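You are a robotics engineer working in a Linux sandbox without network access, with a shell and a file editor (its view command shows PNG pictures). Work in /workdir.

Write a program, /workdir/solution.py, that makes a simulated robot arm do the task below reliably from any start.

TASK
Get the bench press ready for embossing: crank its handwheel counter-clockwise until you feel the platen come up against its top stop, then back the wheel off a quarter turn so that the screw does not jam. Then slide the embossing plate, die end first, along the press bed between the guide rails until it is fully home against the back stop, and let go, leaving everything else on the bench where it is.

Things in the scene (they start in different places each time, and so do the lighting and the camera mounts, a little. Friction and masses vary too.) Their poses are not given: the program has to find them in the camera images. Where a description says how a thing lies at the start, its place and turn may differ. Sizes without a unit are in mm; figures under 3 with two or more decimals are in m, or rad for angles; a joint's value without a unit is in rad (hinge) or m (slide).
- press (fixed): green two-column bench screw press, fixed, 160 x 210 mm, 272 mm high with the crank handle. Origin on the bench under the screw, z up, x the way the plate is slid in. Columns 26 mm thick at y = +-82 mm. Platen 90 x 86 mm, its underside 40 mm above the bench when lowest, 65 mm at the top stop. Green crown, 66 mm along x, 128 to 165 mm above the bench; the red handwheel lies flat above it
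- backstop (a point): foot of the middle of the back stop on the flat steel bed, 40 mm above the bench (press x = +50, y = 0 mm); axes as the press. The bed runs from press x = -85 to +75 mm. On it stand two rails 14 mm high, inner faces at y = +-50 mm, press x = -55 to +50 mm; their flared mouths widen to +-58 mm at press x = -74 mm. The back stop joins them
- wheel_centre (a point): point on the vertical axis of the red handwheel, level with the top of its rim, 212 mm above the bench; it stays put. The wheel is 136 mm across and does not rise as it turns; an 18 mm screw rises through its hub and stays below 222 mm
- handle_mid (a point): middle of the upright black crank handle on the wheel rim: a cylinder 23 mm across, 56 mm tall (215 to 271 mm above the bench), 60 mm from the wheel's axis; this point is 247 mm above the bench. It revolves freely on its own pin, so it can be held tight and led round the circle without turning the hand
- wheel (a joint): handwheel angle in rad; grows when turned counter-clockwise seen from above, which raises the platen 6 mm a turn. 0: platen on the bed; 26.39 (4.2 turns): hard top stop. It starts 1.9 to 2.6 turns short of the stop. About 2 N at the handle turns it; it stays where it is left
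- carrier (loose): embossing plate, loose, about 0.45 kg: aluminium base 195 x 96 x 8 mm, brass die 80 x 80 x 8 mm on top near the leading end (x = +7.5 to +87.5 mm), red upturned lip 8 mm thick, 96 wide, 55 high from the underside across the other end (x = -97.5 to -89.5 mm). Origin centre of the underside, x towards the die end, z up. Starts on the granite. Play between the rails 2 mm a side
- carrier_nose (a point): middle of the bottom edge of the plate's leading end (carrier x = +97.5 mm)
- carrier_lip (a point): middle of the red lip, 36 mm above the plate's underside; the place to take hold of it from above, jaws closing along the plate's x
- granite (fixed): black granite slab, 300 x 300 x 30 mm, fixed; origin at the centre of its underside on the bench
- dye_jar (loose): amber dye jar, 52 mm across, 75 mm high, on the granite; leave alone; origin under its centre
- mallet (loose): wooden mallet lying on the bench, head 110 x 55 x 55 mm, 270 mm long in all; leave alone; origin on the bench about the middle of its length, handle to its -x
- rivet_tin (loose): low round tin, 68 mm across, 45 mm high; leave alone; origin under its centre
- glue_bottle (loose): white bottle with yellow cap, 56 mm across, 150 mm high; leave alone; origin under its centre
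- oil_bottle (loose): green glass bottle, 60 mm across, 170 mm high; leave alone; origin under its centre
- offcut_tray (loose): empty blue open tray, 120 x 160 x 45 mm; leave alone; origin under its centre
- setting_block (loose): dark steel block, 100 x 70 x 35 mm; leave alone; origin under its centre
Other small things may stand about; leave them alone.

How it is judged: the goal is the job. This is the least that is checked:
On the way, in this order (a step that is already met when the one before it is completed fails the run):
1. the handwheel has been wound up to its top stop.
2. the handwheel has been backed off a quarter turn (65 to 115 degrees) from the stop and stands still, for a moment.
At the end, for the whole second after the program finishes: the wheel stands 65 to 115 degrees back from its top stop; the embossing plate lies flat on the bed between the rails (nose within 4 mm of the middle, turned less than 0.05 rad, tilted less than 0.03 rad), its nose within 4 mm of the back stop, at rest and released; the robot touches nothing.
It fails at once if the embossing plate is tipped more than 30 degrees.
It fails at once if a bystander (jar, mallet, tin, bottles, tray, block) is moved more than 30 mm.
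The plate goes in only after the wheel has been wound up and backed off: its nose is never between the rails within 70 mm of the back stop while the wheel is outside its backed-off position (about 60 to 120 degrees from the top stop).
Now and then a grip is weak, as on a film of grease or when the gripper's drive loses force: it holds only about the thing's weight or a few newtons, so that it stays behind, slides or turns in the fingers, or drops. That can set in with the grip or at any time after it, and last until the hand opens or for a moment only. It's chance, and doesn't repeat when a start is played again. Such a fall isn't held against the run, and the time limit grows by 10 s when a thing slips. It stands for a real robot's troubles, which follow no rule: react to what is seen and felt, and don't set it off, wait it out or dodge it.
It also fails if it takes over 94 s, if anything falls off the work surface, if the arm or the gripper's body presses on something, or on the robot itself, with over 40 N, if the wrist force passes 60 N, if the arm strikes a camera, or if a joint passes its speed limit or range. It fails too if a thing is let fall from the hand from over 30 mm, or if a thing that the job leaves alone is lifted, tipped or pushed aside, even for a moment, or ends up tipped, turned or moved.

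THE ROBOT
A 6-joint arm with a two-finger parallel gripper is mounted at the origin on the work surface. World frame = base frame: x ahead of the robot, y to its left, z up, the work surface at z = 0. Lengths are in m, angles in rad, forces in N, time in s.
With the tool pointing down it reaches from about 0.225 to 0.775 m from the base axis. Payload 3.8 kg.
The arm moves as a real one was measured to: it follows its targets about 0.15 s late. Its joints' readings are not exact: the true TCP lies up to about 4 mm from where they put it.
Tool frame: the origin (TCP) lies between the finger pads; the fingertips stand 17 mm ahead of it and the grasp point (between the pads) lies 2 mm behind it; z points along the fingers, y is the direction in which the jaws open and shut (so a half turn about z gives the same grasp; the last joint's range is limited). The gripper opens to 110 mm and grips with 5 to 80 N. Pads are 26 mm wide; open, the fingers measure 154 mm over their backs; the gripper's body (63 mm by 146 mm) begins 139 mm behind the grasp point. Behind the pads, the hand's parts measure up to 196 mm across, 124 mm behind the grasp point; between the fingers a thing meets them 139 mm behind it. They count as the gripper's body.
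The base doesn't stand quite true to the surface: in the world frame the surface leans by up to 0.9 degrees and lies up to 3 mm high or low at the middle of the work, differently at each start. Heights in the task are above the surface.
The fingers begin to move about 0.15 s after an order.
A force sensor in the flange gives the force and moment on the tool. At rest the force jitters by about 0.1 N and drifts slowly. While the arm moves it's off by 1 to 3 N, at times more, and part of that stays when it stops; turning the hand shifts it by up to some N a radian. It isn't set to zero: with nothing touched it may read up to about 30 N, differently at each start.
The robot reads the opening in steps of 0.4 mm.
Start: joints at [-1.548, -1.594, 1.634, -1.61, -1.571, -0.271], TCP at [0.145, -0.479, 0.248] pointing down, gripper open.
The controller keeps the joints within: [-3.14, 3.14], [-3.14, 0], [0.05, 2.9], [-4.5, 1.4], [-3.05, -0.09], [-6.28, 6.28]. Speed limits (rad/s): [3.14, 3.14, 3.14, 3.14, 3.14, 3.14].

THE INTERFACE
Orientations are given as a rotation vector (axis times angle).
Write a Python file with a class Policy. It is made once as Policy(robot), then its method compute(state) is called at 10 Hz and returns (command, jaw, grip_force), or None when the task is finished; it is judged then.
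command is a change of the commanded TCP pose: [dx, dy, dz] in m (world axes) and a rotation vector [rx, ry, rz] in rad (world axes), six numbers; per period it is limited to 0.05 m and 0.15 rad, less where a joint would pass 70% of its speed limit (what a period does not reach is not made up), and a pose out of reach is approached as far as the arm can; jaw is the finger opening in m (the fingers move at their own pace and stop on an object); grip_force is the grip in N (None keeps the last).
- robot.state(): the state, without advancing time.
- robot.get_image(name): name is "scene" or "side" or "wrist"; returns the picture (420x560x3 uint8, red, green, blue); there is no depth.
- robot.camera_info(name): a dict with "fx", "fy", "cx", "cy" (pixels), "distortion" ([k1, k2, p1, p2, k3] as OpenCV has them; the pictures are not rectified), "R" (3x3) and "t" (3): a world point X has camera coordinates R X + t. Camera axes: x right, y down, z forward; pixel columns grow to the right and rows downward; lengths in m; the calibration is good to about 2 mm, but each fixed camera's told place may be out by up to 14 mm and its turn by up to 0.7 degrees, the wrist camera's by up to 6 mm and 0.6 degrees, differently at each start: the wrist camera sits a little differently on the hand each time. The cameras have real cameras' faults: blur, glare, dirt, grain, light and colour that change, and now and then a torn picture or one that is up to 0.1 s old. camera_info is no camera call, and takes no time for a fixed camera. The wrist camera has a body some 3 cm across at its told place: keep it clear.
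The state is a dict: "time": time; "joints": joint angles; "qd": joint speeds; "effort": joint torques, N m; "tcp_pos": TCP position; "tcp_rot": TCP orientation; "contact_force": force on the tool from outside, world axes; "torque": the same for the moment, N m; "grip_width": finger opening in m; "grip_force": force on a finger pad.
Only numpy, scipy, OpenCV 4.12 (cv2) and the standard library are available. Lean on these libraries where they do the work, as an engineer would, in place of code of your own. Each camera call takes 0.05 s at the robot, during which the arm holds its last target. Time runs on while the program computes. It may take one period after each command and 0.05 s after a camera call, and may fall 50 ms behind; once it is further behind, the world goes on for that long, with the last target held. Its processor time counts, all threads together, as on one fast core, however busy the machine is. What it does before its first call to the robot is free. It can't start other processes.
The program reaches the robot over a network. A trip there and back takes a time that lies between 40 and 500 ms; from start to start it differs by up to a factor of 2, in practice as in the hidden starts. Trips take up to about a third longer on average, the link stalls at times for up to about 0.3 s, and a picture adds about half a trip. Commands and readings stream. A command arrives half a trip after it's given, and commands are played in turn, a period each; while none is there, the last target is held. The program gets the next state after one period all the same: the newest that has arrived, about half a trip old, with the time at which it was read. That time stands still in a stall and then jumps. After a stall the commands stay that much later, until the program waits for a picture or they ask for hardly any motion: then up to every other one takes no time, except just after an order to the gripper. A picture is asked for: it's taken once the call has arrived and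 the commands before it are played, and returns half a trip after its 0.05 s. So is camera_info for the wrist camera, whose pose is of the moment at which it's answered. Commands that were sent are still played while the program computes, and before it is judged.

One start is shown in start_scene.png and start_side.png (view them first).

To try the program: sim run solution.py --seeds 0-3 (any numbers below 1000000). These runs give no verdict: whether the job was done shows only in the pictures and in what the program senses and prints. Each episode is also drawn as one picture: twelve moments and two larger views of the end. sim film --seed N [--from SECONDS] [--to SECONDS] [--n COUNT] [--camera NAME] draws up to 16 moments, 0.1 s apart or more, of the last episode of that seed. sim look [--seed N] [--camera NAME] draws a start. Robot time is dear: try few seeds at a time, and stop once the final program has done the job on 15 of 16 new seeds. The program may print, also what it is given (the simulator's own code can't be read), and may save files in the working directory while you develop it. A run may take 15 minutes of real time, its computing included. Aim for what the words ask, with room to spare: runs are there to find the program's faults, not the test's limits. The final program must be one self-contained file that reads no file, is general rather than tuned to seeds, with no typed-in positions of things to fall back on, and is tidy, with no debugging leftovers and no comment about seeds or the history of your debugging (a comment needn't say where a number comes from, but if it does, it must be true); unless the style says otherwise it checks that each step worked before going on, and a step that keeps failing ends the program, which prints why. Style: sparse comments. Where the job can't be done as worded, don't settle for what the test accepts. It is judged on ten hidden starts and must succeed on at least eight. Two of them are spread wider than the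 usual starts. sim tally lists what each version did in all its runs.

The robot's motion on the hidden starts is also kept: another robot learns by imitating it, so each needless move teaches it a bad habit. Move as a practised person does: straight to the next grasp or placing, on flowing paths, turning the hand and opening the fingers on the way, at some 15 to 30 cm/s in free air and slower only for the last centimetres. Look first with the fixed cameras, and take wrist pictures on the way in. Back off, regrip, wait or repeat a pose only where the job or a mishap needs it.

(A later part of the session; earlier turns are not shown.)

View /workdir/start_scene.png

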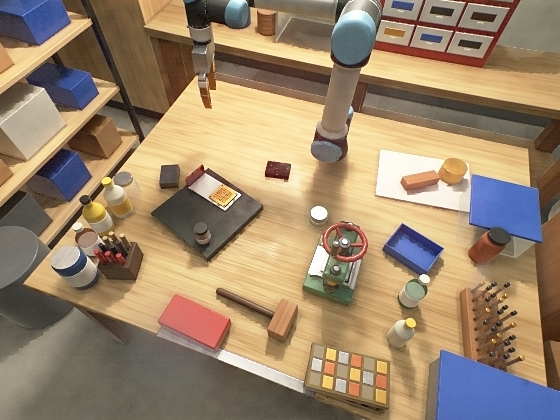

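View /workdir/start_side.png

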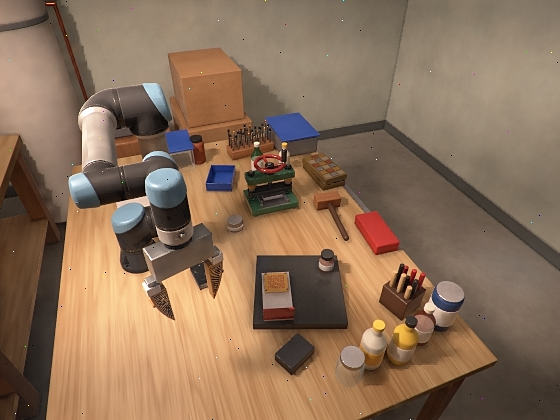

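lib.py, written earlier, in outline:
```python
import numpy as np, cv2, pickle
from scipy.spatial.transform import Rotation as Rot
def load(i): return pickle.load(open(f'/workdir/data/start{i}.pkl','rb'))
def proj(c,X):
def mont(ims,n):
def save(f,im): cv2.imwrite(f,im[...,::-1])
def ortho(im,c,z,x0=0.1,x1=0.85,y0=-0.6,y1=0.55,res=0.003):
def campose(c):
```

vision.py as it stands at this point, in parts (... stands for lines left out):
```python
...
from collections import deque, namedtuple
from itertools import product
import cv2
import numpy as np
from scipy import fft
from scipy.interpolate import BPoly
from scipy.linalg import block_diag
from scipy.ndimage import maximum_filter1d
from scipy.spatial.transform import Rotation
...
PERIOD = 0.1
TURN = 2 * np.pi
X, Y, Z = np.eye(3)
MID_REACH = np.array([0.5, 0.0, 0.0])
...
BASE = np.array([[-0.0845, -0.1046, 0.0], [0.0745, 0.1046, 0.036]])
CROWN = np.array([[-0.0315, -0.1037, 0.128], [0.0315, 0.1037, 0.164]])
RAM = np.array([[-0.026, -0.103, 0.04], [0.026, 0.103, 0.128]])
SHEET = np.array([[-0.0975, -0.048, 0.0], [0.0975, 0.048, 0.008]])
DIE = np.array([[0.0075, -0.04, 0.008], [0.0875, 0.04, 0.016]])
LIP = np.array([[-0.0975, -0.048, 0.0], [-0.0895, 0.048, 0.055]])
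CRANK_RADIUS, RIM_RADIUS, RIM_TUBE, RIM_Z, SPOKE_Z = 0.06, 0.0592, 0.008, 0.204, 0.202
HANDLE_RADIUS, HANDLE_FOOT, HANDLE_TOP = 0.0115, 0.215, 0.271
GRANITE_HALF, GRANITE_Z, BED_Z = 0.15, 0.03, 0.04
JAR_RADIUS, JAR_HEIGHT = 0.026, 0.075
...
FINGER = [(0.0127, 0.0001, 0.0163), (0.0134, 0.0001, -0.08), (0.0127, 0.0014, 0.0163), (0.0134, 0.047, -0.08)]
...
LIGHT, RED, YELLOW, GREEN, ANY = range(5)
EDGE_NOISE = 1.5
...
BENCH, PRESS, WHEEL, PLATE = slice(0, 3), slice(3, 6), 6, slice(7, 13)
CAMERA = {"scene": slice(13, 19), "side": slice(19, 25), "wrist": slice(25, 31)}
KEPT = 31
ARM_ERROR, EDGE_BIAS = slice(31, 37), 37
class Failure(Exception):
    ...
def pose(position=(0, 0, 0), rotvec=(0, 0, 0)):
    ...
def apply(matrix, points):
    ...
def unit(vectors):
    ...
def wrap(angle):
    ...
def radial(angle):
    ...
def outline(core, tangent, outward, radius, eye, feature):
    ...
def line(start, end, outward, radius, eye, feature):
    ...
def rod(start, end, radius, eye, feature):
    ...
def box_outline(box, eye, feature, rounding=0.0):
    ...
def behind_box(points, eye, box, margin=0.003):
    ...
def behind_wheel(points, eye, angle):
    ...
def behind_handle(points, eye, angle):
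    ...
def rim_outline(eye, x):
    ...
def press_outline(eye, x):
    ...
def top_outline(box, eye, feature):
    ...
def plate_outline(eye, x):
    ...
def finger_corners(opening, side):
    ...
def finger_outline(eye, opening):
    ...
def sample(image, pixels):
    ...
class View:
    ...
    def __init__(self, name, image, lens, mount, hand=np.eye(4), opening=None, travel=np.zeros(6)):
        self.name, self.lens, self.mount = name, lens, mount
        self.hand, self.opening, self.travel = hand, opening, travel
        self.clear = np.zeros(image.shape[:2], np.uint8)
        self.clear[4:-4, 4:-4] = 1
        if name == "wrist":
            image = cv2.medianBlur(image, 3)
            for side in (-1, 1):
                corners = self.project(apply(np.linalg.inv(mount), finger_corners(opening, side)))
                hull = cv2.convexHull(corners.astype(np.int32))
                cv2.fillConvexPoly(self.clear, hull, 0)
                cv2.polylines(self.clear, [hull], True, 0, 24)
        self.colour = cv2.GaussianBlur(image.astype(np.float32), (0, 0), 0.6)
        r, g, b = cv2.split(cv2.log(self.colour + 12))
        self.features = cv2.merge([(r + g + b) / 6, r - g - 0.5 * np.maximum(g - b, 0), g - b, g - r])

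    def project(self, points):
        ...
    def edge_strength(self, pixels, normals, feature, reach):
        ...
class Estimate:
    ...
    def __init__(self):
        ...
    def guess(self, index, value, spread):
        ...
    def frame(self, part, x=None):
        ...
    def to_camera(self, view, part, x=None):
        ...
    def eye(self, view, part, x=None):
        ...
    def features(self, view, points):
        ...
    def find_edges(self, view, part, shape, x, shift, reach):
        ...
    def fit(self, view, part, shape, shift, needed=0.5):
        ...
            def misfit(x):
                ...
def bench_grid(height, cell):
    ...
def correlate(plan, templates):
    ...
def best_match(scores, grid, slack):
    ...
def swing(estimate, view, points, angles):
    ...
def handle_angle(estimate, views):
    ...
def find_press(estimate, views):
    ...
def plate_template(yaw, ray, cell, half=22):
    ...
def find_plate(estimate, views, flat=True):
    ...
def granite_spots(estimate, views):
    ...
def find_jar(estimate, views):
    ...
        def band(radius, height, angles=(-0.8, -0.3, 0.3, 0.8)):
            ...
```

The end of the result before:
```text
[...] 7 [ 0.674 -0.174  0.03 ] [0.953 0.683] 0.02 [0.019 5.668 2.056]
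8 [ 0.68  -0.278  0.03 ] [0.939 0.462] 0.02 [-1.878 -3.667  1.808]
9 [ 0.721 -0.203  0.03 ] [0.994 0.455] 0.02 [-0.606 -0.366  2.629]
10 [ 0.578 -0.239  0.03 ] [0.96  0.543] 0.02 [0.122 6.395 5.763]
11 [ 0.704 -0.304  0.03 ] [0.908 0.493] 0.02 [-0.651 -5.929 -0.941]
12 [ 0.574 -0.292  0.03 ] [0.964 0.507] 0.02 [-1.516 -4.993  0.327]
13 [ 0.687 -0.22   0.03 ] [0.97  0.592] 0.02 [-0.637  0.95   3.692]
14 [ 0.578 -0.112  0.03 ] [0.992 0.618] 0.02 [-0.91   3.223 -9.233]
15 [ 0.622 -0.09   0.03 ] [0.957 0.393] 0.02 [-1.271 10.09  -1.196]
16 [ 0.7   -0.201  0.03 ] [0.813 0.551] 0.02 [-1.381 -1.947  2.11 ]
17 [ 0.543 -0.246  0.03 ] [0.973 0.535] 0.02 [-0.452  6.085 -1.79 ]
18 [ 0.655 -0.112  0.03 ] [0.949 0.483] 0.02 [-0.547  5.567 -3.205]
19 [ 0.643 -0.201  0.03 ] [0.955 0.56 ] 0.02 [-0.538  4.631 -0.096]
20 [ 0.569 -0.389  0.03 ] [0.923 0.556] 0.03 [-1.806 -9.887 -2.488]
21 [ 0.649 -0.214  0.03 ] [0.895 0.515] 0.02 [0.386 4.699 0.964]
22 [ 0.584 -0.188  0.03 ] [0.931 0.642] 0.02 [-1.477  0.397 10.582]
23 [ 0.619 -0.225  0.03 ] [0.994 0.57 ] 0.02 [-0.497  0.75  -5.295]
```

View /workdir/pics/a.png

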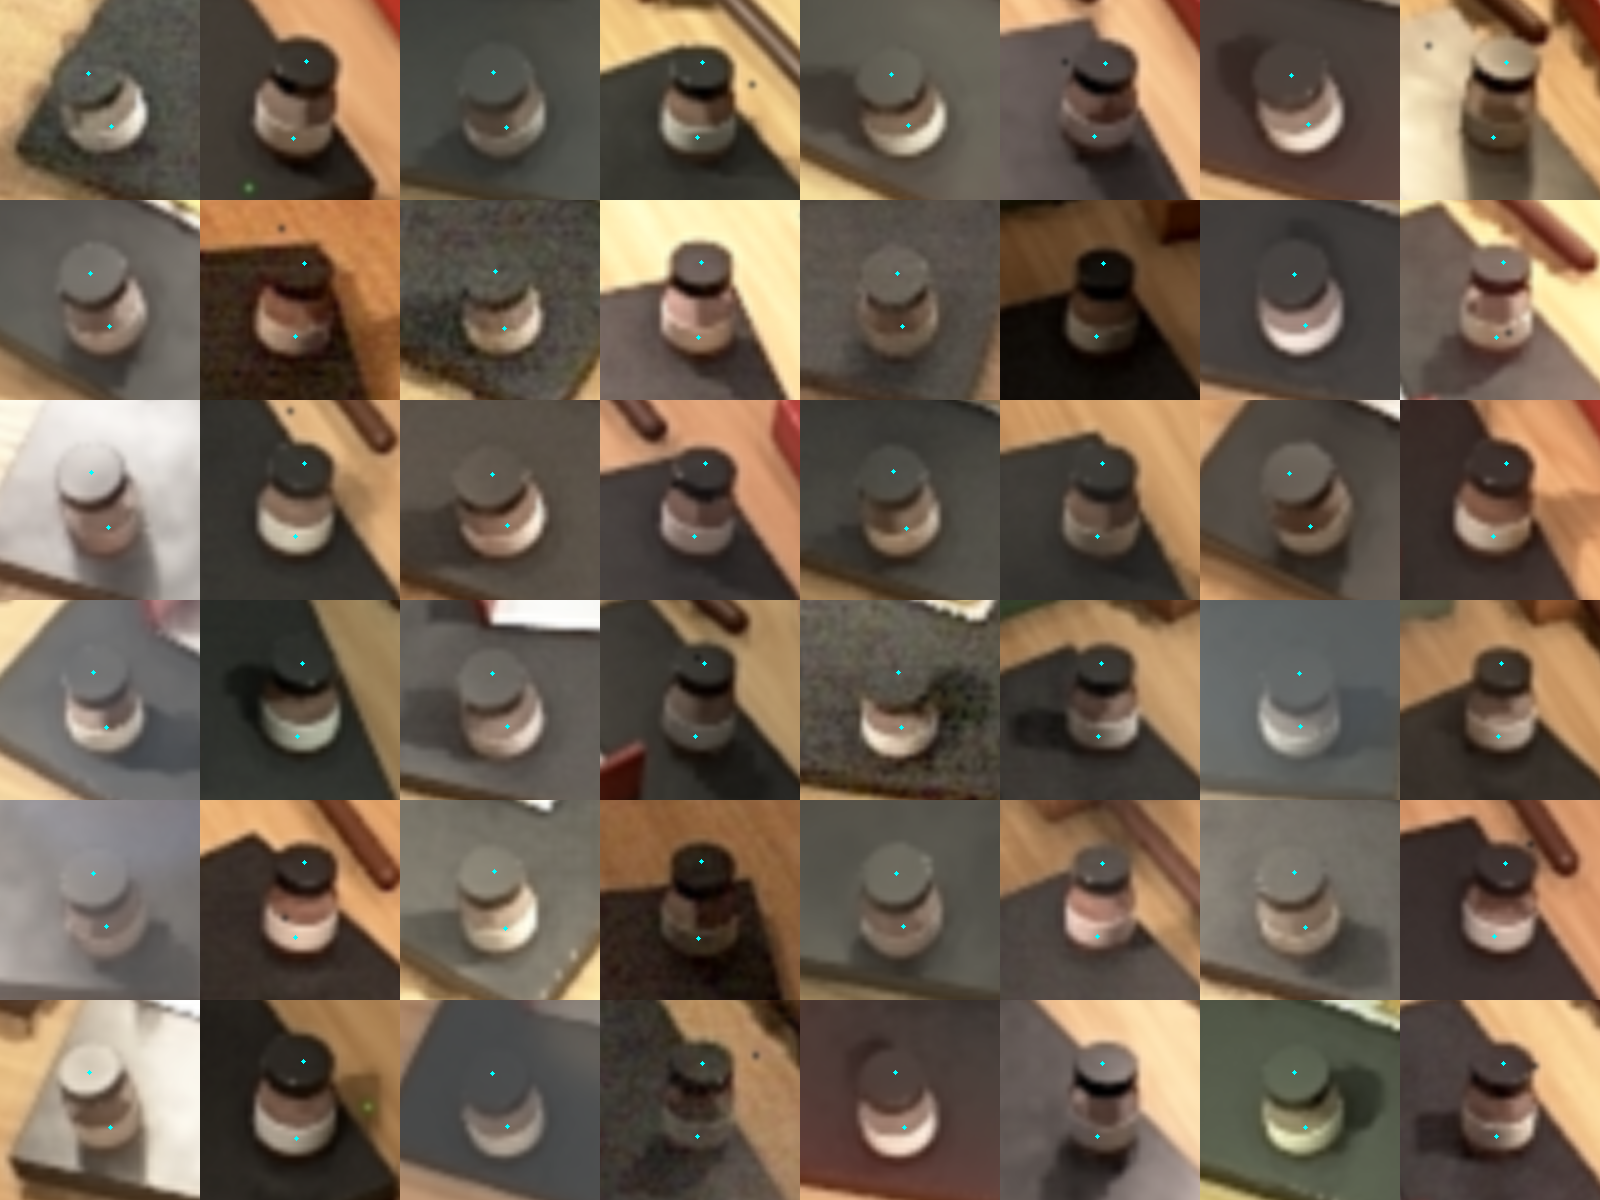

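```bash
cd /workdir; cat > ctl0.py <<'E'

HAND_DOWN = pose(rotvec=np.pi * unit(X + Y))
class Policy:
    def __init__(self, robot):
        self.robot, self.estimate = robot, Estimate()
        self.steps = self.run(); self.jaw, self.grip = 0.11, 40; self.tag='start'
    def compute(self, state):
        self.state = state
        return next(self.steps, None)
    def hand(self): return pose(self.state['tcp_pos'], self.state['tcp_rot'])
    def send(self, target):
        turn = Rotation.from_matrix(target[:3,:3] @ self.target[:3,:3].T).as_rotvec()
        command = np.r_[target[:3,3]-self.target[:3,3], turn]; self.target = target
        yield command, self.jaw, self.grip
    def hold(self,n):
        for _ in range(n): yield from self.send(self.target)
    def move(self, goal, via=(), speed=.28):
        start=self.target; u=np.linspace(0,1,200)
        P=BPoly(np.array([start[:3,3],*via,goal[:3,3]])[:,None],[0,1])(u)
        s=np.r_[0,np.cumsum(np.linalg.norm(np.diff(P,axis=0),axis=1))]
        v=np.minimum(speed,np.sqrt(2*np.minimum(.5*s,.3*(s[-1]-s))))
        t=np.r_[0,np.cumsum(2*np.diff(s)/(v[1:]+v[:-1]))]
        w=Rotation.from_matrix(goal[:3,:3] @ start[:3,:3].T).as_rotvec(); n=int(np.ceil(t[-1]/PERIOD))
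        for f in np.arange(1,n+1)/n:
            T=pose(rotvec=w*f*f*(3-2*f))@start; T[:3,3]=[np.interp(f*t[-1],t,p) for p in P.T]
            yield from self.send(T)
    def view(self,name):
        image=self.robot.get_image(name)
        if name!='wrist': return View(name,image,*self.cams[name])
        self.state=self.robot.state()
        return View(name,image,*self.cams[name],self.hand(),self.state['grip_width'])
    def run(self):
        e=self.estimate; self.target=self.hand(); self.cams={}
        for n in CAMERA:
            c=self.robot.camera_info(n); T=np.eye(4);T[:3,:3]=c['R'];T[:3,3]=c['t']
            self.cams[n]=c,np.linalg.inv(T@(self.target if n=='wrist' else np.eye(4)))
        vs=[self.view(n) for n in('scene','side')]; w=self.view('wrist')
        find_plate(e,vs);find_press(e,vs); e.fit(w,'hand',lambda eye,x:finger_outline(eye,w.opening),16)
        def at(a,up=0,r=.06): return e.frame('press')@pose(r*radial(a-e.x[5])+(.247+up)*Z)@HAND_DOWN
        g=at(e.x[6],.085); self.tag='go'
        yield from self.move(g,[(g[:3,3]+self.target[:3,3])/2+.07*Z]); yield from self.hold(1)
        print(e.fit(self.view('wrist'),'press',press_outline,44,.4),e.last[-1])
        self.jaw=.05; self.tag='down'; a=e.x[6]
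        yield from self.move(at(a),[at(a,.06)[:3,3]])
        self.jaw=0; self.tag='close'; yield from self.hold(12)
        f0=self.state['contact_force']; stop=a+2.25*TURN+wrap(e.x[5]+np.radians(72)-a-2.25*TURN); om=0; self.tag='crank'
        while a<stop+.3:
            om=min(om+.5,2.2,max(.15,np.sqrt(max(0,2*4*(stop-.35-a))))); a+=om*PERIOD
            yield from self.send(at(a,0,.06*(1+.003*om*om)))
            f=self.state['contact_force']-f0
            if f@radial(a+np.pi/2)<-10 or np.linalg.norm(f)>30: break
        print('stop',np.degrees(a-stop)); self.tag='back'
        for u in np.linspace(0,1,13)[1:]: yield from self.send(at(a-.04-np.pi/2*u*u*(3-2*u)))
        yield from self.hold(3); self.jaw=.11; yield from self.hold(4); self.tag='leave'
        yield from self.move(pose(.085*Z)@self.target); yield from self.hold(1); self.view('wrist')
        def lip(up=0,fw=0): return e.frame('plate')@pose((-.0935+fw,0,.037+up))@HAND_DOWN
        g=lip(.12,.03); yield from self.move(g,[g[:3,3]*[1,1,0]+[0,.1,.34]]); yield from self.hold(1)
        print(e.fit(self.view('wrist'),'plate',plate_outline,44,.4),e.last[-1])
        self.jaw=.035; self.tag='down'; yield from self.move(lip(),[lip(.08)[:3,3]]); yield from self.hold(4)
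        self.jaw=0; self.grip=70; self.tag='close'; yield from self.hold(10); self.view('wrist'); self.tag='lift'
        yield from self.move(lip(.04)); yield from self.hold(6); self.view('wrist'); self.view('scene')
        def slot(x,up): return e.frame('press')@pose((x-.191,0,.077+up))@HAND_DOWN
        self.tag='carry'; yield from self.move(slot(-.085,.03)); yield from self.hold(5); self.view('wrist'); self.tag='lower'
        yield from self.move(slot(-.072,.015)); yield from self.hold(5); f0=self.state['contact_force']; h=.015
        while h>-.006 and (self.state['contact_force']-f0)[2]<3:
            h-=.0005; yield from self.send(slot(-.072,h))
        print('h',h); self.tag='rest'; yield from self.hold(5); self.view('wrist'); self.view('scene');self.view('side')
E
cat > rec.py <<'E'


import pickle as _p
_Policy = Policy
class Policy(_Policy):
    def __init__(s, robot):
        super().__init__(robot); s._log=[]; s._views=[]; s._fits=[]
        fit=s.estimate.fit
        def f(view,part,*a,**k):
            s.estimate.last=None; x0,c0=s.estimate.x.copy(),s.estimate.cov.copy(); ok=fit(view,part,*a,**k); l=s.estimate.last
            s._fits.append((view._id,part,ok,l and l[1:],x0,c0)); return ok
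        s.estimate.fit=f
        s._gi=robot.get_image
    def view(s,name):
        v=super().view(name); v._id=len(s._views)
        s._views.append((name,v.raw,v.lens,v.mount,v.hand,v.opening,v.travel,s.state['time'])); return v
    def compute(s,state):
        try: out=super().compute(state)
        except Exception:
            import traceback; print(traceback.format_exc()); out=None
        g=s.steps; names=[]
        while g is not None and getattr(g,'gi_frame',None): names.append(g.gi_code.co_name); g=g.gi_yieldfrom
        out=s._inject(out,names,state)
        s._log.append((getattr(s,'tag','/'.join(n for n in names if n not in('run','send'))),dict(state),s.target.copy(),s.jaw,s.estimate.x.copy()))
        if out is None or len(s._log)%100==0:
            fn='/workdir/data/s2_%d.pkl'%(int(abs(s._views[0][3][0,3])*1e9)%10000000)
            _p.dump((s._log,s._views,s._fits),open(fn,'wb'))
            if not hasattr(s,'_said'): print(fn); s._said=1
        return out
    def _inject(s,out,names,state): return out
E
sed -i 's/^        self.clear = np.zeros/        self.raw = image  #DBG\n&/' vision.py
cat > go.sh <<'E'
#!/bin/bash
# go.sh control seeds [extra]
cat vision.py $1 rec.py $3 > dev.py
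sim run dev.py --seeds $2 > out.txt; grep -v -E "s2_|printed:|drawn" out.txt | sed 's/(forces smoothed.*limit)//'
awk '/^seed/{s=$2; sub(":","",s)} /s2_/{system("mv " $1 " data/run" s ".pkl")}' out.txt
E
chmod +x go.sh
cat > show.py <<'E'
from lib import *
import vision as V, sys,re
np.set_printoptions(precision=1,suppress=True,linewidth=220,floatmode='fixed',sign=' ')
L,VW,F=pickle.load(open(f'data/run{sys.argv[1]}.pkl','rb')); t0,t1=map(float,sys.argv[2:4]); e=V.Estimate(); z=None
for tag,st,T,jaw,x in L:
    if not t0<=st['time']<=t1: continue
    e.x=x;P=np.linalg.inv(e.frame('press')); z=z or st
    p=V.apply(P,st['tcp_pos']);q=V.apply(P,T[:3,3]); f=P[:3,:3]@(st['contact_force']-z['contact_force']); m=P[:3,:3]@(st['torque']-z['torque'])
    if np.hypot(*p[:2])<.08:
        a=np.arctan2(p[1],p[0]); s='ang %6.1f %6.1f r %.1f z %.1f Fr %5.1f Ft %5.1f'%(np.degrees(np.arctan2(q[1],q[0])),np.degrees(a),np.hypot(*p[:2])*1e3,p[2]*1e3,f@V.radial(a),f@V.radial(a+np.pi/2))
    else: s=f'{(q+[.191,0,-.077])*1e3} {(p+[.191,0,-.077])*1e3}'
    print('%.2f'%st['time'],tag[-22:],s,'F',f,'M %5.2f %5.2f %5.2f'%tuple(m),'w %.1f g %.0f'%(st['grip_width']*1e3,st['grip_force']))
E
./go.sh ctl0.py 2-3; python3 show.py 2 5 40
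```

```text
seed 2: ran (26.63 s, 0.24 s of it while the program computed)
  peaks : {'wrist_N': 11.21, 'joint_speed': 0.24}
    True 0.7873268
    stop -739.7906455089876
    True 0.8530583
    h -1.0408340855860843e-17
seed 3: ran (35.84 s, 0.23 s of it while the program computed)
  peaks : {'wrist_N': 23.15, 'joint_speed': 0.23}
    True 0.7529414
    stop 3.6627915006745155
    True 0.9207027
    h -0.0015000000000000104
2 run
5.06 down ang  -14.0  -12.5 r 64.0 z 322.6 Fr   0.0 Ft   0.0 F [ 0.0  0.0  0.0] M  0.00  0.00  0.00 w 57.5 g 0
5.16 down ang  -14.1  -13.2 r 62.8 z 312.0 Fr  -0.3 Ft   0.0 F [-0.3  0.1  0.4] M -0.01  0.00 -0.01 w 51.0 g 0
5.26 down ang  -14.2  -13.7 r 61.7 z 298.0 Fr   0.5 Ft  -0.8 F [ 0.3 -0.9  0.2] M -0.01  0.02 -0.01 w 50.3 g 0
5.36 down ang  -14.2  -14.0 r 60.9 z 283.9 Fr   0.4 Ft  -0.1 F [ 0.4 -0.2 -0.8] M -0.01  0.03 -0.01 w 49.9 g 0
5.46 down ang  -14.3  -14.2 r 60.4 z 271.5 Fr  -0.2 Ft  -0.3 F [-0.3 -0.2 -0.9] M -0.00  0.03 -0.01 w 49.9 g 0
5.56 down ang  -14.3  -14.2 r 60.1 z 261.6 Fr   0.4 Ft   0.7 F [ 0.6  0.6 -0.1] M  0.00  0.02 -0.01 w 49.9 g 0
5.66 close ang  -14.3  -14.2 r 60.0 z 254.5 Fr   0.0 Ft  -0.3 F [-0.0 -0.3 -0.9] M -0.01  0.02  0.00 w 49.9 g 0
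5.76 close ang  -14.3  -14.2 r 60.0 z 250.0 Fr   0.1 Ft  -0.6 F [-0.1 -0.6 -0.3] M -0.01  0.01 -0.00 w 49.9 g 0
5.86 close ang  -14.3  -14.2 r 60.0 z 247.9 Fr  -0.4 Ft  -0.2 F [-0.5 -0.1 -0.3] M -0.00  0.01 -0.02 w 49.9 g 0
5.96 close ang  -14.3  -14.2 r 60.0 z 247.2 Fr   0.2 Ft  -0.0 F [ 0.2 -0.1 -0.2] M -0.01  0.00 -0.01 w 30.2 g 0
6.06 close ang  -14.3  -14.6 r 58.8 z 247.1 Fr -10.7 Ft  -0.2 F [-10.4   2.5   3.4] M  0.89  3.24 -0.02 w 20.4 g 40
6.16 close ang  -14.3  -14.6 r 58.8 z 247.1 Fr -10.2 Ft   0.2 F [-9.8  2.8  3.3] M  0.94  3.20 -0.02 w 20.4 g 40
6.26 close ang  -14.3  -14.6 r 58.8 z 247.1 Fr -10.2 Ft  -0.3 F [-10.0   2.3   3.5] M  0.94  3.19 -0.03 w 20.4 g 40
6.36 close ang  -14.3  -14.6 r 58.8 z 247.1 Fr -10.4 Ft   0.1 F [-10.1   2.7   3.1] M  0.94  3.18 -0.03 w 20.4 g 40
6.46 close ang  -14.3  -14.6 r 58.8 z 247.2 Fr -10.4 Ft   0.2 F [-10.0   2.8   3.4] M  0.96  3.19 -0.02 w 20.4 g 40
6.56 close ang  -14.3  -14.6 r 58.8 z 247.2 Fr -10.2 Ft   0.0 F [-9.9  2.6  3.3] M  0.95  3.18 -0.01 w 20.4 g 40
6.66 close ang  -14.3  -14.6 r 58.8 z 247.1 Fr -10.3 Ft   0.0 F [-10.0   2.6   3.6] M  0.96  3.20 -0.02 w 20.4 g 40
6.76 close ang  -14.3  -14.6 r 58.8 z 247.2 Fr -10.3 Ft  -0.0 F [-9.9  2.6  3.1] M  0.94  3.18 -0.04 w 20.4 g 40
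6.86 crank ang  -11.4  -14.6 r 58.8 z 247.2 Fr -10.1 Ft   0.2 F [-9.8  2.7  3.5] M  0.96  3.18 -0.02 w 20.4 g 40
6.96 crank ang   -5.7  -14.6 r 58.8 z 247.2 Fr  -9.9 Ft   0.0 F [-9.6  2.5  3.4] M  0.96  3.19 -0.03 w 20.4 g 40
7.06 crank ang    2.9  -14.2 r 58.8 z 247.2 Fr  -9.1 Ft  -4.7 F [-10.0  -2.3   1.8] M -0.51  3.21 -0.02 w 20.4 g 40
7.16 crank ang   14.4  -11.5 r 58.7 z 247.1 Fr  -9.3 Ft  -4.2 F [-9.9 -2.3  1.9] M -0.53  3.10 -0.02 w 20.4 g 40
7.26 crank ang   27.0   -6.1 r 58.7 z 247.1 Fr  -9.1 Ft  -4.5 F [-9.5 -3.5  1.2] M -0.91  2.90 -0.01 w 20.4 g 40
7.36 crank ang   39.6    2.2 r 58.6 z 247.1 Fr  -7.5 Ft  -4.4 F [-7.3 -4.7  0.4] M -1.37  2.44 -0.04 w 20.4 g 40
7.46 crank ang   52.2   13.1 r 58.6 z 247.1 Fr  -7.2 Ft  -4.3 F [-6.0 -5.8 -1.2] M -1.62  1.87 -0.00 w 20.4 g 40
7.56 back ang   48.1   25.2 r 58.6 z 247.2 Fr  -6.5 Ft  -4.0 F [-4.2 -6.4 -2.0] M -1.77  1.32 -0.01 w 20.4 g 40
7.66 back ang   43.3   37.8 r 58.8 z 247.2 Fr  -5.8 Ft  -4.2 F [-2.0 -6.9 -3.0] M -1.77  0.60 -0.00 w 20.4 g 40
7.76 back ang   35.9   46.7 r 59.1 z 247.2 Fr  -7.3 Ft   2.9 F [-7.1 -3.4 -3.6] M -1.33  2.00 -0.03 w 20.4 g 40
7.86 back ang   26.6   47.0 r 59.1 z 247.2 Fr  -6.3 Ft   5.4 F [-8.2 -0.9  0.5] M -0.39  2.43 -0.03 w 20.4 g 40
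7.96 back ang   16.1   43.1 r 59.0 z 247.1 Fr  -5.9 Ft   3.9 F [-7.0 -1.1 -0.3] M -0.41  2.02 -0.03 w 20.4 g 40
8.06 back ang    4.9   36.3 r 58.8 z 247.1 Fr  -5.0 Ft   3.7 F [-6.2  0.0  0.4] M -0.08  1.93 -0.03 w 20.4 g 40
8.16 back ang   -6.2   27.5 r 58.7 z 247.1 Fr  -5.1 Ft   3.4 F [-6.1  0.6  0.2] M  0.24  1.81 -0.02 w 20.4 g 40
8.26 back ang  -16.7   17.4 r 58.5 z 247.1 Fr  -4.6 Ft   3.1 F [-5.3  1.6 -0.2] M  0.51  1.71 -0.03 w 20.4 g 40
8.36 back ang  -26.0    6.5 r 58.4 z 247.1 Fr  -5.4 Ft   3.5 F [-5.7  2.9  0.9] M  0.74  1.78 -0.02 w 20.4 g 40
8.46 back ang  -33.4   -4.5 r 58.4 z 247.1 Fr  -5.8 Ft   1.5 F [-5.6  1.9  1.4] M  1.00  1.72 -0.02 w 20.4 g 40
8.56 back ang  -38.3  -14.9 r 58.5 z 247.1 Fr  -6.2 Ft   2.0 F [-5.5  3.5  1.9] M  1.26  1.70 -0.01 w 20.4 g 40
8.66 back ang  -40.1  -24.1 r 58.7 z 247.1 Fr  -6.4 Ft   1.6 F [-5.2  4.1  2.6] M  1.52  1.74 -0.03 w 20.4 g 40
8.76 back ang  -40.1  -31.6 r 58.8 z 247.1 Fr  -7.6 Ft   1.2 F [-5.8  5.0  3.7] M  1.79  1.85 -0.03 w 20.4 g 40
8.86 back ang  -40.1  -36.7 r 59.0 z 247.1 Fr  -9.0 Ft   0.9 F [-6.6  6.1  4.7] M  2.00  2.03 -0.03 w 20.4 g 40
8.96 back ang  -40.1  -39.1 r 59.1 z 247.1 Fr  -9.4 Ft   1.3 F [-6.5  6.9  4.4] M  2.24  2.05 -0.05 w 20.4 g 40
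9.06 back ang  -40.1  -39.8 r 59.1 z 247.1 Fr  -9.6 Ft   1.7 F [-6.3  7.4  4.8] M  2.42  1.95 -0.01 w 20.4 g 40
9.16 back ang  -40.1  -40.0 r 59.1 z 247.1 Fr  -9.6 Ft   1.6 F [-6.4  7.4  4.2] M  2.48  1.94 -0.03 w 20.4 g 40
9.26 back ang  -40.1  -40.0 r 59.1 z 247.2 Fr  -9.5 Ft   2.0 F [-6.0  7.6  4.4] M  2.49  1.93 -0.03 w 20.4 g 40
9.36 back ang  -40.1  -40.1 r 59.9 z 247.1 Fr   0.5 Ft  -0.2 F [ 0.3 -0.4 -0.2] M -0.02 -0.02 -0.02 w 40.1 g 0
9.46 leave ang  -40.1  -40.1 r 60.0 z 247.0 Fr   0.3 Ft   0.3 F [ 0.4 -0.0  0.1] M -0.01  0.01 -0.01 w 79.4 g 0
9.56 leave ang  -40.0  -40.1 r 60.0 z 247.0 Fr  -0.0 Ft  -0.1 F [-0.0 -0.0 -0.3] M -0.02  0.00 -0.00 w 105.8 g 0
9.66 leave ang  -39.9  -40.1 r 60.0 z 247.5 Fr   0.4 Ft  -0.5 F [ 0.0 -0.6 -0.3] M -0.02  0.00 -0.00 w 109.6 g 0
9.76 leave ang  -39.8  -40.0 r 59.9 z 250.2 Fr  -0.3 Ft  -0.2 F [-0.3  0.0 -1.2] M -0.01  0.01 -0.00 w 110.0 g 0
9.86 leave ang  -39.7  -40.0 r 60.0 z 256.6 Fr   0.5 Ft  -0.5 F [ 0.1 -0.7 -1.6] M  0.00  0.01 -0.00 w 110.0 g 0
9.96 leave ang  -39.6  -40.0 r 60.2 z 267.3 Fr  -0.3 Ft  -0.9 F [-0.8 -0.5 -1.1] M -0.00  0.02 -0.00 w 110.0 g 0
10.06 leave ang  -39.6  -40.0 r 60.4 z 281.3 Fr   0.2 Ft  -0.5 F [-0.1 -0.5  0.3] M -0.01  0.02  0.00 w 110.0 g 0
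10.16 leave ang  -39.5  -39.9 r 60.6 z 295.4 Fr   0.4 Ft   0.1 F [ 0.4 -0.1 -0.2] M  0.01  0.03 -0.02 w 110.0 g 0
10.26 leave ang  -39.5  -39.8 r 60.6 z 307.7 Fr  -0.2 Ft  -0.7 F [-0.6 -0.4  0.0] M -0.00  0.02 -0.01 w 110.0 g 0
10.36 leave ang  -39.5  -39.7 r 60.6 z 317.5 Fr  -0.1 Ft  -0.9 F [-0.6 -0.6 -0.1] M -0.01  0.03 -0.01 w 110.0 g 0
10.46 leave ang  -39.5  -39.6 r 60.7 z 324.7 Fr   0.1 Ft  -0.1 F [-0.0 -0.2 -0.1] M -0.01  0.01  0.00 w 110.0 g 0
10.56 leave ang  -41.5  -39.6 r 60.7 z 329.1 Fr   0.3 Ft  -0.3 F [ 0.1 -0.4 -0.3] M -0.00  0.02 -0.01 w 110.0 g 0
10.80 leave ang  -46.3  -39.5 r 60.6 z 331.9 Fr   0.4 Ft  -0.2 F [ 0.1 -0.4 -0.3] M -0.01  0.02 -0.02 w 110.0 g 0
10.90 leave ang  -57.2  -39.9 r 60.0 z 332.0 Fr   0.6 Ft  -0.2 F [ 0.3 -0.6 -0.3] M  0.01 -0.02 -0.03 w 110.0 g 0
11.00 leave ang  -78.2  -41.9 r 57.7 z 332.1 Fr   0.7 Ft   0.1 F [ 0.6 -0.4 -0.6] M  0.02 -0.05  0.01 w 110.0 g 0
11.10 leave ang -108.8  -46.9 r 53.1 z 332.2 Fr   0.2 Ft   1.0 F [ 0.9  0.5 -0.3] M -0.00 -0.08 -0.00 w 110.0 g 0
11.20 leave ang -134.7  -57.4 r 46.3 z 332.4 Fr   1.0 Ft   0.9 F [ 1.3 -0.4  0.3] M  0.01 -0.08 -0.02 w 110.0 g 0
11.30 leave ang -148.7  -77.5 r 40.4 z 332.7 Fr  -0.0 Ft   0.9 F [ 0.9  0.2 -0.1] M -0.01 -0.08  0.01 w 110.0 g 0
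11.40 leave ang -156.3 -107.0 r 41.9 z 332.7 Fr   0.4 Ft   0.4 F [ 0.3 -0.5  0.2] M -0.01 -0.08 -0.01 w 110.0 g 0
11.50 leave ang -160.9 -132.3 r 55.1 z 332.5 Fr  -0.5 Ft   0.3 F [ 0.6  0.2 -0.8] M  0.01 -0.01 -0.01 w 110.0 g 0
11.60 leave ang -163.9 -147.0 r 76.0 z 331.9 Fr   0.0 Ft   0.1 F [ 0.0 -0.1 -0.5] M -0.02  0.00 -0.01 w 110.0 g 0
11.70 leave [ 14.1 -44.0 246.7] [100.0 -42.1 253.7] F [ 0.9 -0.2 -0.5] M -0.01 -0.01 -0.01 w 110.0 g 0
11.80 leave [-13.1 -44.9 243.0] [ 72.6 -42.9 252.1] F [ 0.2  0.7  0.3] M -0.00  0.02  0.01 w 110.0 g 0
11.90 leave [-40.2 -45.9 238.5] [ 45.3 -43.7 249.8] F [-0.1 -0.1  0.6] M -0.01 -0.01 -0.02 w 110.0 g 0
12.00 leave [-67.2 -47.0 233.1] [ 18.0 -44.5 246.9] F [-0.4 -0.5  0.4] M -0.00  0.02 -0.02 w 110.0 g 0
12.10 leave [-93.9 -48.2 226.6] [ -9.2 -45.4 243.3] F [ 0.7 -0.3 -0.8] M -0.01  0.01 -0.01 w 110.0 g 0
12.20 leave [-120.2  -49.5  219.0] [-36.3 -46.4 238.9] F [-0.6 -1.1 -0.1] M  0.01  0.00 -0.01 w 110.0 g 0
12.30 leave [-146.2  -51.0  210.0] [-63.2 -47.5 233.6] F [-0.0 -0.7  0.1] M -0.00  0.01 -0.01 w 110.0 g 0
12.40 leave [-171.5  -52.6  199.4] [-89.9 -48.7 227.2] F [ 1.0 -0.2  0.5] M -0.00  0.01 -0.01 w 110.0 g 0
12.50 leave [-195.7  -54.3  187.2] [-116.2  -50.0  219.7] F [-1.3 -1.2 -0.4] M  0.01  0.02 -0.02 w 110.0 g 0
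12.60 leave [-216.6  -56.0  174.5] [-142.2  -51.5  210.8] F [-0.7  0.1 -0.5] M  0.01  0.00 -0.02 w 110.0 g 0
12.70 leave [-234.1  -57.6  161.8] [-167.4  -53.0  200.5] F [-0.9 -0.8  0.8] M  0.01  0.02 -0.02 w 110.0 g 0
12.80 leave [-248.4  -59.2  149.6] [-191.3  -54.7  188.7] F [ 0.9 -0.6  0.2] M  0.01  0.05 -0.01 w 110.0 g 0
12.90 leave [-259.6  -60.5  138.4] [-212.4  -56.2  176.3] F [ 0.2  0.2 -0.4] M  0.01  0.07 -0.03 w 110.0 g 0
13.00 leave [-268.1  -61.7  128.6] [-230.4  -57.7  163.7] F [-0.8 -0.5 -0.7] M  0.01  0.07 -0.01 w 110.0 g 0
13.10 leave [-274.3  -62.6  120.7] [-245.2  -59.1  151.6] F [ 0.4 -0.9 -0.3] M -0.01  0.05 -0.01 w 110.0 g 0
13.20 leave [-278.5  -63.3  114.8] [-257.0  -60.4  140.4] F [-0.4 -0.8 -0.9] M -0.01  0.05 -0.01 w 110.0 g 0
13.30 leave [-280.8  -63.7  111.4] [-266.0  -61.5  130.6] F [ 0.4  0.2 -0.3] M -0.00  0.03 -0.01 w 110.0 g 0
13.40 leave [-281.7  -63.8  110.0] [-272.6  -62.4  122.5] F [-0.4 -0.7 -0.5] M -0.01  0.04 -0.03 w 110.0 g 0
13.50 leave [-281.7  -63.8  110.0] [-277.1  -63.0  116.5] F [-0.2 -0.7 -0.5] M -0.01  0.05 -0.01 w 110.0 g 0
13.60 down [-282.7  -65.1  108.7] [-279.4  -65.1  113.2] F [-0.6 -0.3 -0.6] M  0.00  0.04 -0.01 w 110.0 g 0
13.85 down [-286.9  -64.1  103.1] [-281.2  -65.4  110.7] F [-0.3 -0.5 -0.4] M  0.02 -0.00 -0.02 w 110.0 g 0
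13.95 down [-293.1  -62.5   93.1] [-281.6  -65.4  110.2] F [ 0.3 -0.5 -0.4] M  0.01 -0.02 -0.02 w 110.0 g 0
14.05 down [-300.1  -60.8   78.2] [-283.3  -65.0  108.0] F [ 0.6 -0.9  0.4] M  0.02 -0.05 -0.02 w 90.0 g 0
14.15 down [-306.6  -59.2   58.9] [-287.1  -64.2  102.5] F [ 0.3 -1.1  0.5] M  0.00 -0.04 -0.01 w 51.0 g 0
14.25 down [-310.5  -58.2   40.9] [-292.8  -62.9   92.9] F [ 0.2 -0.5  0.4] M -0.01 -0.04 -0.00 w 37.0 g 0
14.35 down [-312.7  -57.6   25.5] [-299.4  -61.3   78.7] F [-0.6 -0.4  0.0] M  0.01 -0.01 -0.01 w 35.2 g 0
14.45 down [-313.8  -57.3   12.7] [-305.3  -59.8   61.3] F [-0.3 -0.5 -0.1] M  0.02  0.04 -0.02 w 35.2 g 0
14.55 down [-314.3  -57.2    2.8] [-309.5  -58.7   44.0] F [-0.2  0.4 -1.2] M  0.02  0.03 -0.02 w 35.2 g 0
14.65 down [-314.5  -57.2   -4.3] [-312.0  -58.0   28.5] F [ 0.2 -0.1 -0.0] M  0.03  0.03 -0.02 w 35.2 g 0
14.75 down [-314.6  -57.2   -8.6] [-313.4  -57.5   15.5] F [-0.2 -0.8  0.0] M  0.00  0.01 -0.03 w 35.2 g 0
14.85 down [-314.6  -57.2  -10.0] [-314.1  -57.3    5.2] F [ 0.1 -0.4 -1.0] M  0.02  0.01 -0.01 w 35.2 g 0
14.95 down [-314.6  -57.2  -10.0] [-314.4  -57.2   -2.3] F [-0.4 -0.0 -0.5] M  0.00  0.02 -0.04 w 35.2 g 0
15.05 down [-314.6  -57.2  -10.0] [-314.5  -57.1   -6.9] F [ 0.1 -0.4 -0.5] M  0.02 -0.01 -0.02 w 35.2 g 0
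15.15 down [-314.6  -57.2  -10.0] [-314.5  -57.1   -9.1] F [ 0.1 -0.1 -0.1] M  0.01 -0.00 -0.00 w 35.2 g 0
15.25 down [-314.6  -57.2  -10.0] [-314.6  -57.1   -9.8] F [-0.1 -0.3 -0.5] M -0.00  0.00 -0.02 w 35.2 g 0
15.35 close [-314.6  -57.2  -10.0] [-314.6  -57.1   -9.9] F [ 0.0  0.0 -0.6] M  0.02  0.01 -0.01 w 35.2 g 0
15.45 close [-314.6  -57.2  -10.0] [-314.6  -57.1  -10.0] F [-0.1 -0.5  0.0] M  0.02 -0.00 -0.02 w 35.2 g 0
15.55 close [-314.6  -57.2  -10.0] [-314.6  -57.2  -10.0] F [ 0.1 -0.5 -0.1] M -0.01 -0.01 -0.01 w 35.2 g 0
15.65 close [-314.6  -57.2  -10.0] [-314.6  -57.1  -10.0] F [ 0.2 -0.4 -0.2] M  0.01 -0.00 -0.01 w 15.1 g 0
15.75 close [-314.6  -57.2  -10.0] [-314.5  -57.2  -10.0] F [-0.7  0.1  0.1] M  0.02 -0.22  0.03 w 5.7 g 70
15.85 close [-314.6  -57.2  -10.0] [-314.5  -57.1  -10.0] F [-0.8  0.0  0.4] M  0.02 -0.22  0.05 w 5.7 g 70
15.95 close [-314.6  -57.2  -10.0] [-314.6  -57.2  -10.0] F [-0.8 -0.1  0.2] M  0.03 -0.23  0.04 w 5.7 g 70
16.05 close [-314.6  -57.2  -10.0] [-314.5  -57.1  -10.0] F [-0.6 -0.1  0.2] M  0.02 -0.22  0.05 w 5.7 g 70
16.15 close [-314.6  -57.2  -10.0] [-314.5  -57.1  -10.0] F [-0.6 -0.2  0.3] M  0.02 -0.22  0.05 w 5.7 g 70
16.25 close [-314.6  -57.2  -10.0] [-314.6  -57.1  -10.0] F [-0.5 -0.0  0.2] M  0.02 -0.23  0.04 w 5.7 g 70
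16.35 lift [-314.6  -57.2   -7.8] [-314.5  -57.1  -10.0] F [-0.5 -0.4  0.4] M  0.01 -0.25  0.05 w 5.7 g 70
16.59 lift [-314.6  -57.2   -1.3] [-314.6  -57.1  -10.0] F [-0.6 -0.3  0.4] M  0.04 -0.23  0.02 w 5.7 g 70
16.69 lift [-314.6  -57.2    9.1] [-314.4  -57.1   -9.6] F [-0.2 -0.4 -1.6] M -0.01 -0.34  0.04 w 5.7 g 70
16.79 lift [-314.6  -57.2   18.2] [-314.4  -56.8   -7.3] F [-0.9 -0.3 -6.4] M  0.10  0.57 -0.02 w 5.7 g 70
16.89 lift [-314.6  -57.2   24.8] [-314.4  -56.8   -1.4] F [-0.8 -0.1 -5.3] M  0.07  0.41 -0.02 w 5.7 g 70
16.99 lift [-314.6  -57.2   28.7] [-314.5  -56.9    7.4] F [-0.3 -0.9 -5.9] M  0.06  0.42 -0.02 w 5.7 g 70
17.09 lift [-314.6  -57.2   30.0] [-314.6  -57.0   15.9] F [ 0.4 -0.4 -4.9] M  0.05  0.38 -0.01 w 5.7 g 70
17.19 lift [-314.6  -57.2   30.0] [-314.6  -57.0   22.6] F [-0.4 -0.1 -4.9] M  0.07  0.40 -0.03 w 5.7 g 70
17.29 lift [-314.6  -57.2   30.0] [-314.6  -57.0   26.8] F [ 0.1 -0.5 -5.0] M  0.06  0.39 -0.02 w 5.7 g 70
17.39 lift [-314.6  -57.2   30.0] [-314.6  -57.0   28.7] F [ 0.0 -0.4 -5.0] M  0.06  0.39 -0.03 w 5.7 g 70
17.49 lift [-314.6  -57.2   30.0] [-314.5  -56.9   29.3] F [-0.2 -0.6 -5.6] M  0.06  0.41 -0.02 w 5.7 g 70
17.59 lift [-314.6  -57.2   30.0] [-314.5  -56.9   29.5] F [-0.1 -0.8 -5.7] M  0.06  0.41 -0.03 w 5.7 g 70
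17.69 lift [-314.6  -57.2   30.0] [-314.5  -56.9   29.5] F [-0.3 -0.5 -5.6] M  0.06  0.42 -0.02 w 5.7 g 70
17.79 carry [-312.2  -56.6   30.0] [-314.5  -56.9   29.5] F [-0.3 -0.5 -5.4] M  0.06  0.41 -0.02 w 5.7 g 70
18.18 carry [-305.0  -54.8   30.0] [-314.5  -56.9   29.6] F [-0.1 -0.4 -5.6] M  0.05  0.42 -0.01 w 5.7 g 70
18.28 carry [-293.0  -51.8   30.0] [-313.9  -56.8   29.5] F [-0.2 -0.6 -5.3] M  0.04  0.48 -0.02 w 5.7 g 70
18.38 carry [-276.2  -47.6   30.0] [-311.1  -56.0   29.5] F [-1.2 -1.2 -5.1] M  0.03  0.54 -0.02 w 5.7 g 70
18.48 carry [-254.6  -42.2   30.0] [-304.3  -54.3   29.5] F [-0.5 -1.1 -5.6] M  0.01  0.55 -0.02 w 5.7 g 70
18.58 carry [-228.5  -35.7   30.0] [-292.9  -51.6   29.6] F [-0.5 -0.5 -5.3] M -0.00  0.56 -0.03 w 5.7 g 70
18.68 carry [-201.7  -29.0   30.0] [-276.7  -47.6   29.6] F [-0.7 -1.4 -4.9] M -0.00  0.56 -0.02 w 5.7 g 70
18.78 carry [-177.2  -23.0   30.0] [-255.8  -42.6   29.7] F [ 0.1 -1.6 -4.7] M -0.02  0.56 -0.03 w 5.7 g 70
18.88 carry [-155.6  -17.6   30.0] [-231.1  -36.6   29.7] F [-0.6 -1.1 -6.3] M -0.01  0.46 -0.02 w 5.7 g 70
18.98 carry [-136.8  -12.9   30.0] [-205.5  -30.3   29.8] F [ 0.7 -0.4 -6.2] M  0.02  0.35 -0.03 w 5.7 g 70
19.08 carry [-121.0   -9.0   30.0] [-181.2  -24.3   29.8] F [-0.4 -0.3 -5.9] M  0.05  0.32 -0.01 w 5.7 g 70
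19.18 carry [-108.0   -5.7   30.0] [-159.4  -18.7   29.8] F [ 0.1 -0.4 -5.1] M  0.02  0.30 -0.02 w 5.7 g 70
19.28 carry [-98.0  -3.2  30.0] [-140.4  -13.9   29.7] F [-0.0 -0.5 -5.0] M  0.03  0.30 -0.01 w 5.7 g 70
19.38 carry [-90.8  -1.4  30.0] [-124.2   -9.8   29.7] F [ 0.4 -0.7 -6.2] M  0.03  0.30 -0.01 w 5.7 g 70
19.48 carry [-86.5  -0.4  30.0] [-110.9   -6.4   29.7] F [ 0.2  0.1 -5.6] M  0.04  0.30 -0.03 w 5.7 g 70
19.58 carry [-85.0  -0.0  30.0] [-100.4   -3.7   29.7] F [ 0.1  0.1 -5.4] M  0.01  0.29 -0.00 w 5.7 g 70
19.68 carry [-85.0  -0.0  30.0] [-92.9  -1.8  29.7] F [-0.2 -0.3 -5.3] M  0.02  0.30 -0.00 w 5.7 g 70
19.78 carry [-85.0  -0.0  30.0] [-88.1  -0.5  29.7] F [ 0.1 -0.1 -5.0] M  0.01  0.30 -0.02 w 5.7 g 70
19.88 carry [-85.0  -0.0  30.0] [-86.0   0.0  29.7] F [ 0.2  0.2 -5.0] M -0.01  0.35 -0.01 w 5.7 g 70
19.98 carry [-85.0  -0.0  30.0] [-85.3   0.2  29.6] F [ 0.1 -0.3 -5.4] M -0.03  0.37 -0.01 w 5.7 g 70
20.08 carry [-85.0  -0.0  30.0] [-85.1   0.3  29.7] F [ 0.1 -0.4 -5.4] M -0.01  0.41 -0.00 w 5.7 g 70
20.18 lower [-83.6  -0.0  28.4] [-85.0   0.3  29.7] F [ 0.0  0.1 -5.4] M -0.02  0.40 -0.02 w 5.7 g 70
20.43 lower [-79.5   0.0  23.6] [-85.0   0.3  29.6] F [ 0.1 -0.3 -5.1] M -0.01  0.43 -0.01 w 5.7 g 70
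20.52 lower [-75.3  -0.0  18.8] [-84.7   0.3  29.3] F [-0.2 -0.1 -5.6] M -0.02  0.44 -0.01 w 5.7 g 70
20.62 lower [-72.8  -0.0  16.0] [-83.1   0.2  27.4] F [-0.4  0.1 -5.0] M -0.03  0.48 -0.01 w 5.7 g 70
20.73 lower [-72.0   0.0  15.0] [-79.8   0.3  23.6] F [ 0.2 -0.5 -5.1] M -0.00  0.41 -0.02 w 5.7 g 70
20.82 lower [-72.0   0.0  15.0] [-76.3   0.3  19.5] F [ 0.0  0.5 -4.7] M -0.04  0.38 -0.01 w 5.7 g 70
20.93 lower [-72.0   0.0  15.0] [-73.7   0.4  16.6] F [ 0.5 -0.1 -4.9] M -0.01  0.37 -0.01 w 5.7 g 70
21.02 lower [-72.0   0.0  15.0] [-72.5   0.4  15.2] F [ 0.8 -0.4 -5.0] M -0.03  0.39  0.00 w 5.7 g 70
21.12 lower [-72.0   0.0  15.0] [-72.2   0.3  14.8] F [ 0.1 -0.2 -5.0] M -0.03  0.39 -0.01 w 5.7 g 70
21.23 lower [-72.0   0.0  15.0] [-72.1   0.3  14.7] F [-0.1 -0.0 -5.0] M -0.02  0.41  0.01 w 5.7 g 70
21.32 lower [-72.0   0.0  14.5] [-72.0   0.3  14.7] F [ 0.1 -0.3 -5.0] M -0.02  0.40 -0.00 w 5.7 g 70
21.43 lower [-72.0   0.0  14.0] [-72.0   0.3  14.7] F [ 0.2 -0.2 -5.0] M  0.00  0.40  0.01 w 5.7 g 70
21.52 lower [-72.0   0.0  13.5] [-72.0   0.3  14.5] F [ 0.1 -0.1 -5.0] M -0.03  0.41 -0.01 w 5.7 g 70
21.62 lower [-72.0   0.0  13.0] [-72.0   0.3  14.2] F [ 0.2 -0.3 -5.1] M -0.02  0.40 -0.01 w 5.7 g 70
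21.73 lower [-72.0   0.0  12.5] [-72.0   0.3  13.7] F [ 0.1 -0.4 -5.0] M -0.03  0.40 -0.02 w 5.7 g 70
21.82 lower [-72.0   0.0  12.0] [-72.0   0.3  13.2] F [-0.3 -0.6 -5.0] M -0.03  0.41 -0.01 w 5.7 g 70
21.93 lower [-72.0   0.0  11.5] [-72.0   0.3  12.7] F [-0.1 -0.4 -5.0] M -0.02  0.40 -0.02 w 5.7 g 70
22.02 lower [-72.0   0.0  11.0] [-72.0   0.3  12.2] F [-0.6 -0.4 -4.8] M -0.01  0.39 -0.01 w 5.7 g 70
22.12 lower [-72.0   0.0  10.5] [-72.0   0.3  11.7] F [ 0.0 -0.5 -4.8] M -0.01  0.40 -0.01 w 5.7 g 70
22.23 lower [-72.0  -0.0  10.0] [-72.0   0.3  11.2] F [ 0.1 -0.6 -4.9] M -0.01  0.39 -0.03 w 5.7 g 70
22.32 lower [-72.0  -0.0   9.5] [-72.0   0.3  10.7] F [-0.1 -0.4 -4.5] M -0.03  0.40 -0.02 w 5.7 g 70
22.43 lower [-72.0  -0.0   9.0] [-72.0   0.3  10.2] F [-0.3 -0.2 -5.1] M -0.00  0.40 -0.01 w 5.7 g 70
22.52 lower [-72.0   0.0   8.5] [-72.0   0.3   9.7] F [-0.4 -0.3 -5.1] M -0.02  0.39 -0.01 w 5.7 g 70
22.62 lower [-72.0   0.0   8.0] [-72.0   0.3   9.2] F [-0.5 -0.4 -5.0] M -0.02  0.40 -0.00 w 5.7 g 70
22.73 lower [-72.0   0.0   7.5] [-72.0   0.3   8.7] F [-0.0 -0.1 -4.8] M -0.01  0.40 -0.00 w 5.7 g 70
22.82 lower [-72.0   0.0   7.0] [-72.0   0.3   8.2] F [ 0.1 -0.6 -5.0] M -0.01  0.40 -0.02 w 5.7 g 70
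22.93 lower [-72.0   0.0   6.5] [-72.0   0.3   7.7] F [-0.0 -0.3 -5.0] M -0.03  0.40  0.00 w 5.7 g 70
23.02 lower [-72.0   0.0   6.0] [-72.0   0.3   7.2] F [ 0.1 -0.1 -4.6] M -0.02  0.40  0.00 w 5.7 g 70
23.12 lower [-72.0   0.0   5.5] [-72.0   0.3   6.7] F [-0.1  0.1 -4.3] M -0.00  0.40 -0.01 w 5.7 g 70
23.23 lower [-72.0   0.0   5.0] [-72.0   0.3   6.2] F [ 0.1 -0.4 -4.6] M -0.03  0.41 -0.00 w 5.7 g 70
23.32 lower [-72.0   0.0   4.5] [-72.0   0.3   5.7] F [ 0.1 -0.2 -4.9] M -0.01  0.40 -0.01 w 5.7 g 70
23.43 lower [-72.0   0.0   4.0] [-72.0   0.3   5.2] F [-0.1 -0.1 -4.8] M -0.01  0.40 -0.02 w 5.7 g 70
23.52 lower [-72.0  -0.0   3.5] [-72.0   0.3   4.7] F [-0.3  0.0 -4.6] M -0.01  0.40 -0.00 w 5.7 g 70
23.62 lower [-72.0  -0.0   3.0] [-72.0   0.3   4.2] F [ 0.1 -0.3 -4.9] M -0.02  0.40 -0.01 w 5.7 g 70
23.73 lower [-72.0  -0.0   2.5] [-72.0   0.3   3.7] F [-0.2  0.1 -4.9] M  0.00  0.40 -0.01 w 5.7 g 70
23.82 lower [-72.0  -0.0   2.0] [-72.0   0.3   3.2] F [-0.2 -0.1 -4.7] M -0.03  0.39 -0.01 w 5.7 g 70
23.93 lower [-72.0   0.0   1.5] [-72.0   0.3   2.7] F [-0.2  0.0 -4.8] M -0.02  0.42 -0.01 w 5.7 g 70
24.02 lower [-72.0  -0.0   1.0] [-72.0   0.3   2.2] F [ 0.1  0.2 -4.9] M -0.02  0.41 -0.01 w 5.7 g 70
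24.12 lower [-72.0   0.0   0.5] [-72.0   0.3   1.8] F [ 0.1 -0.7 -3.5] M  0.01  0.29 -0.02 w 5.7 g 70
24.23 lower [-72.0   0.0  -0.0] [-72.0   0.2   1.3] F [-0.3 -0.5 -2.6] M  0.06  0.18  0.01 w 5.7 g 70
24.32 rest [-72.0   0.0  -0.0] [-72.0   0.2   0.9] F [-0.4 -0.1 -1.8] M  0.10  0.07  0.04 w 5.7 g 70
24.43 rest [-72.0   0.0  -0.0] [-72.0   0.2   0.5] F [-0.8 -0.1 -0.9] M  0.12 -0.03  0.02 w 5.7 g 70
24.52 rest [-72.0   0.0  -0.0] [-72.0   0.1   0.2] F [-1.1 -0.1 -0.5] M  0.16 -0.10  0.03 w 5.7 g 70
24.62 rest [-72.0   0.0  -0.0] [-72.0   0.1   0.0] F [-0.8 -0.3  0.3] M  0.19 -0.20  0.02 w 5.7 g 70
24.73 rest [-72.0   0.0  -0.0] [-72.0   0.1  -0.0] F [-0.8 -0.1  0.3] M  0.18 -0.19  0.04 w 5.7 g 70
24.82 rest [-72.0   0.0  -0.0] [-72.0   0.1  -0.0] F [-1.0 -0.1  0.4] M  0.19 -0.19  0.06 w 5.7 g 70
```

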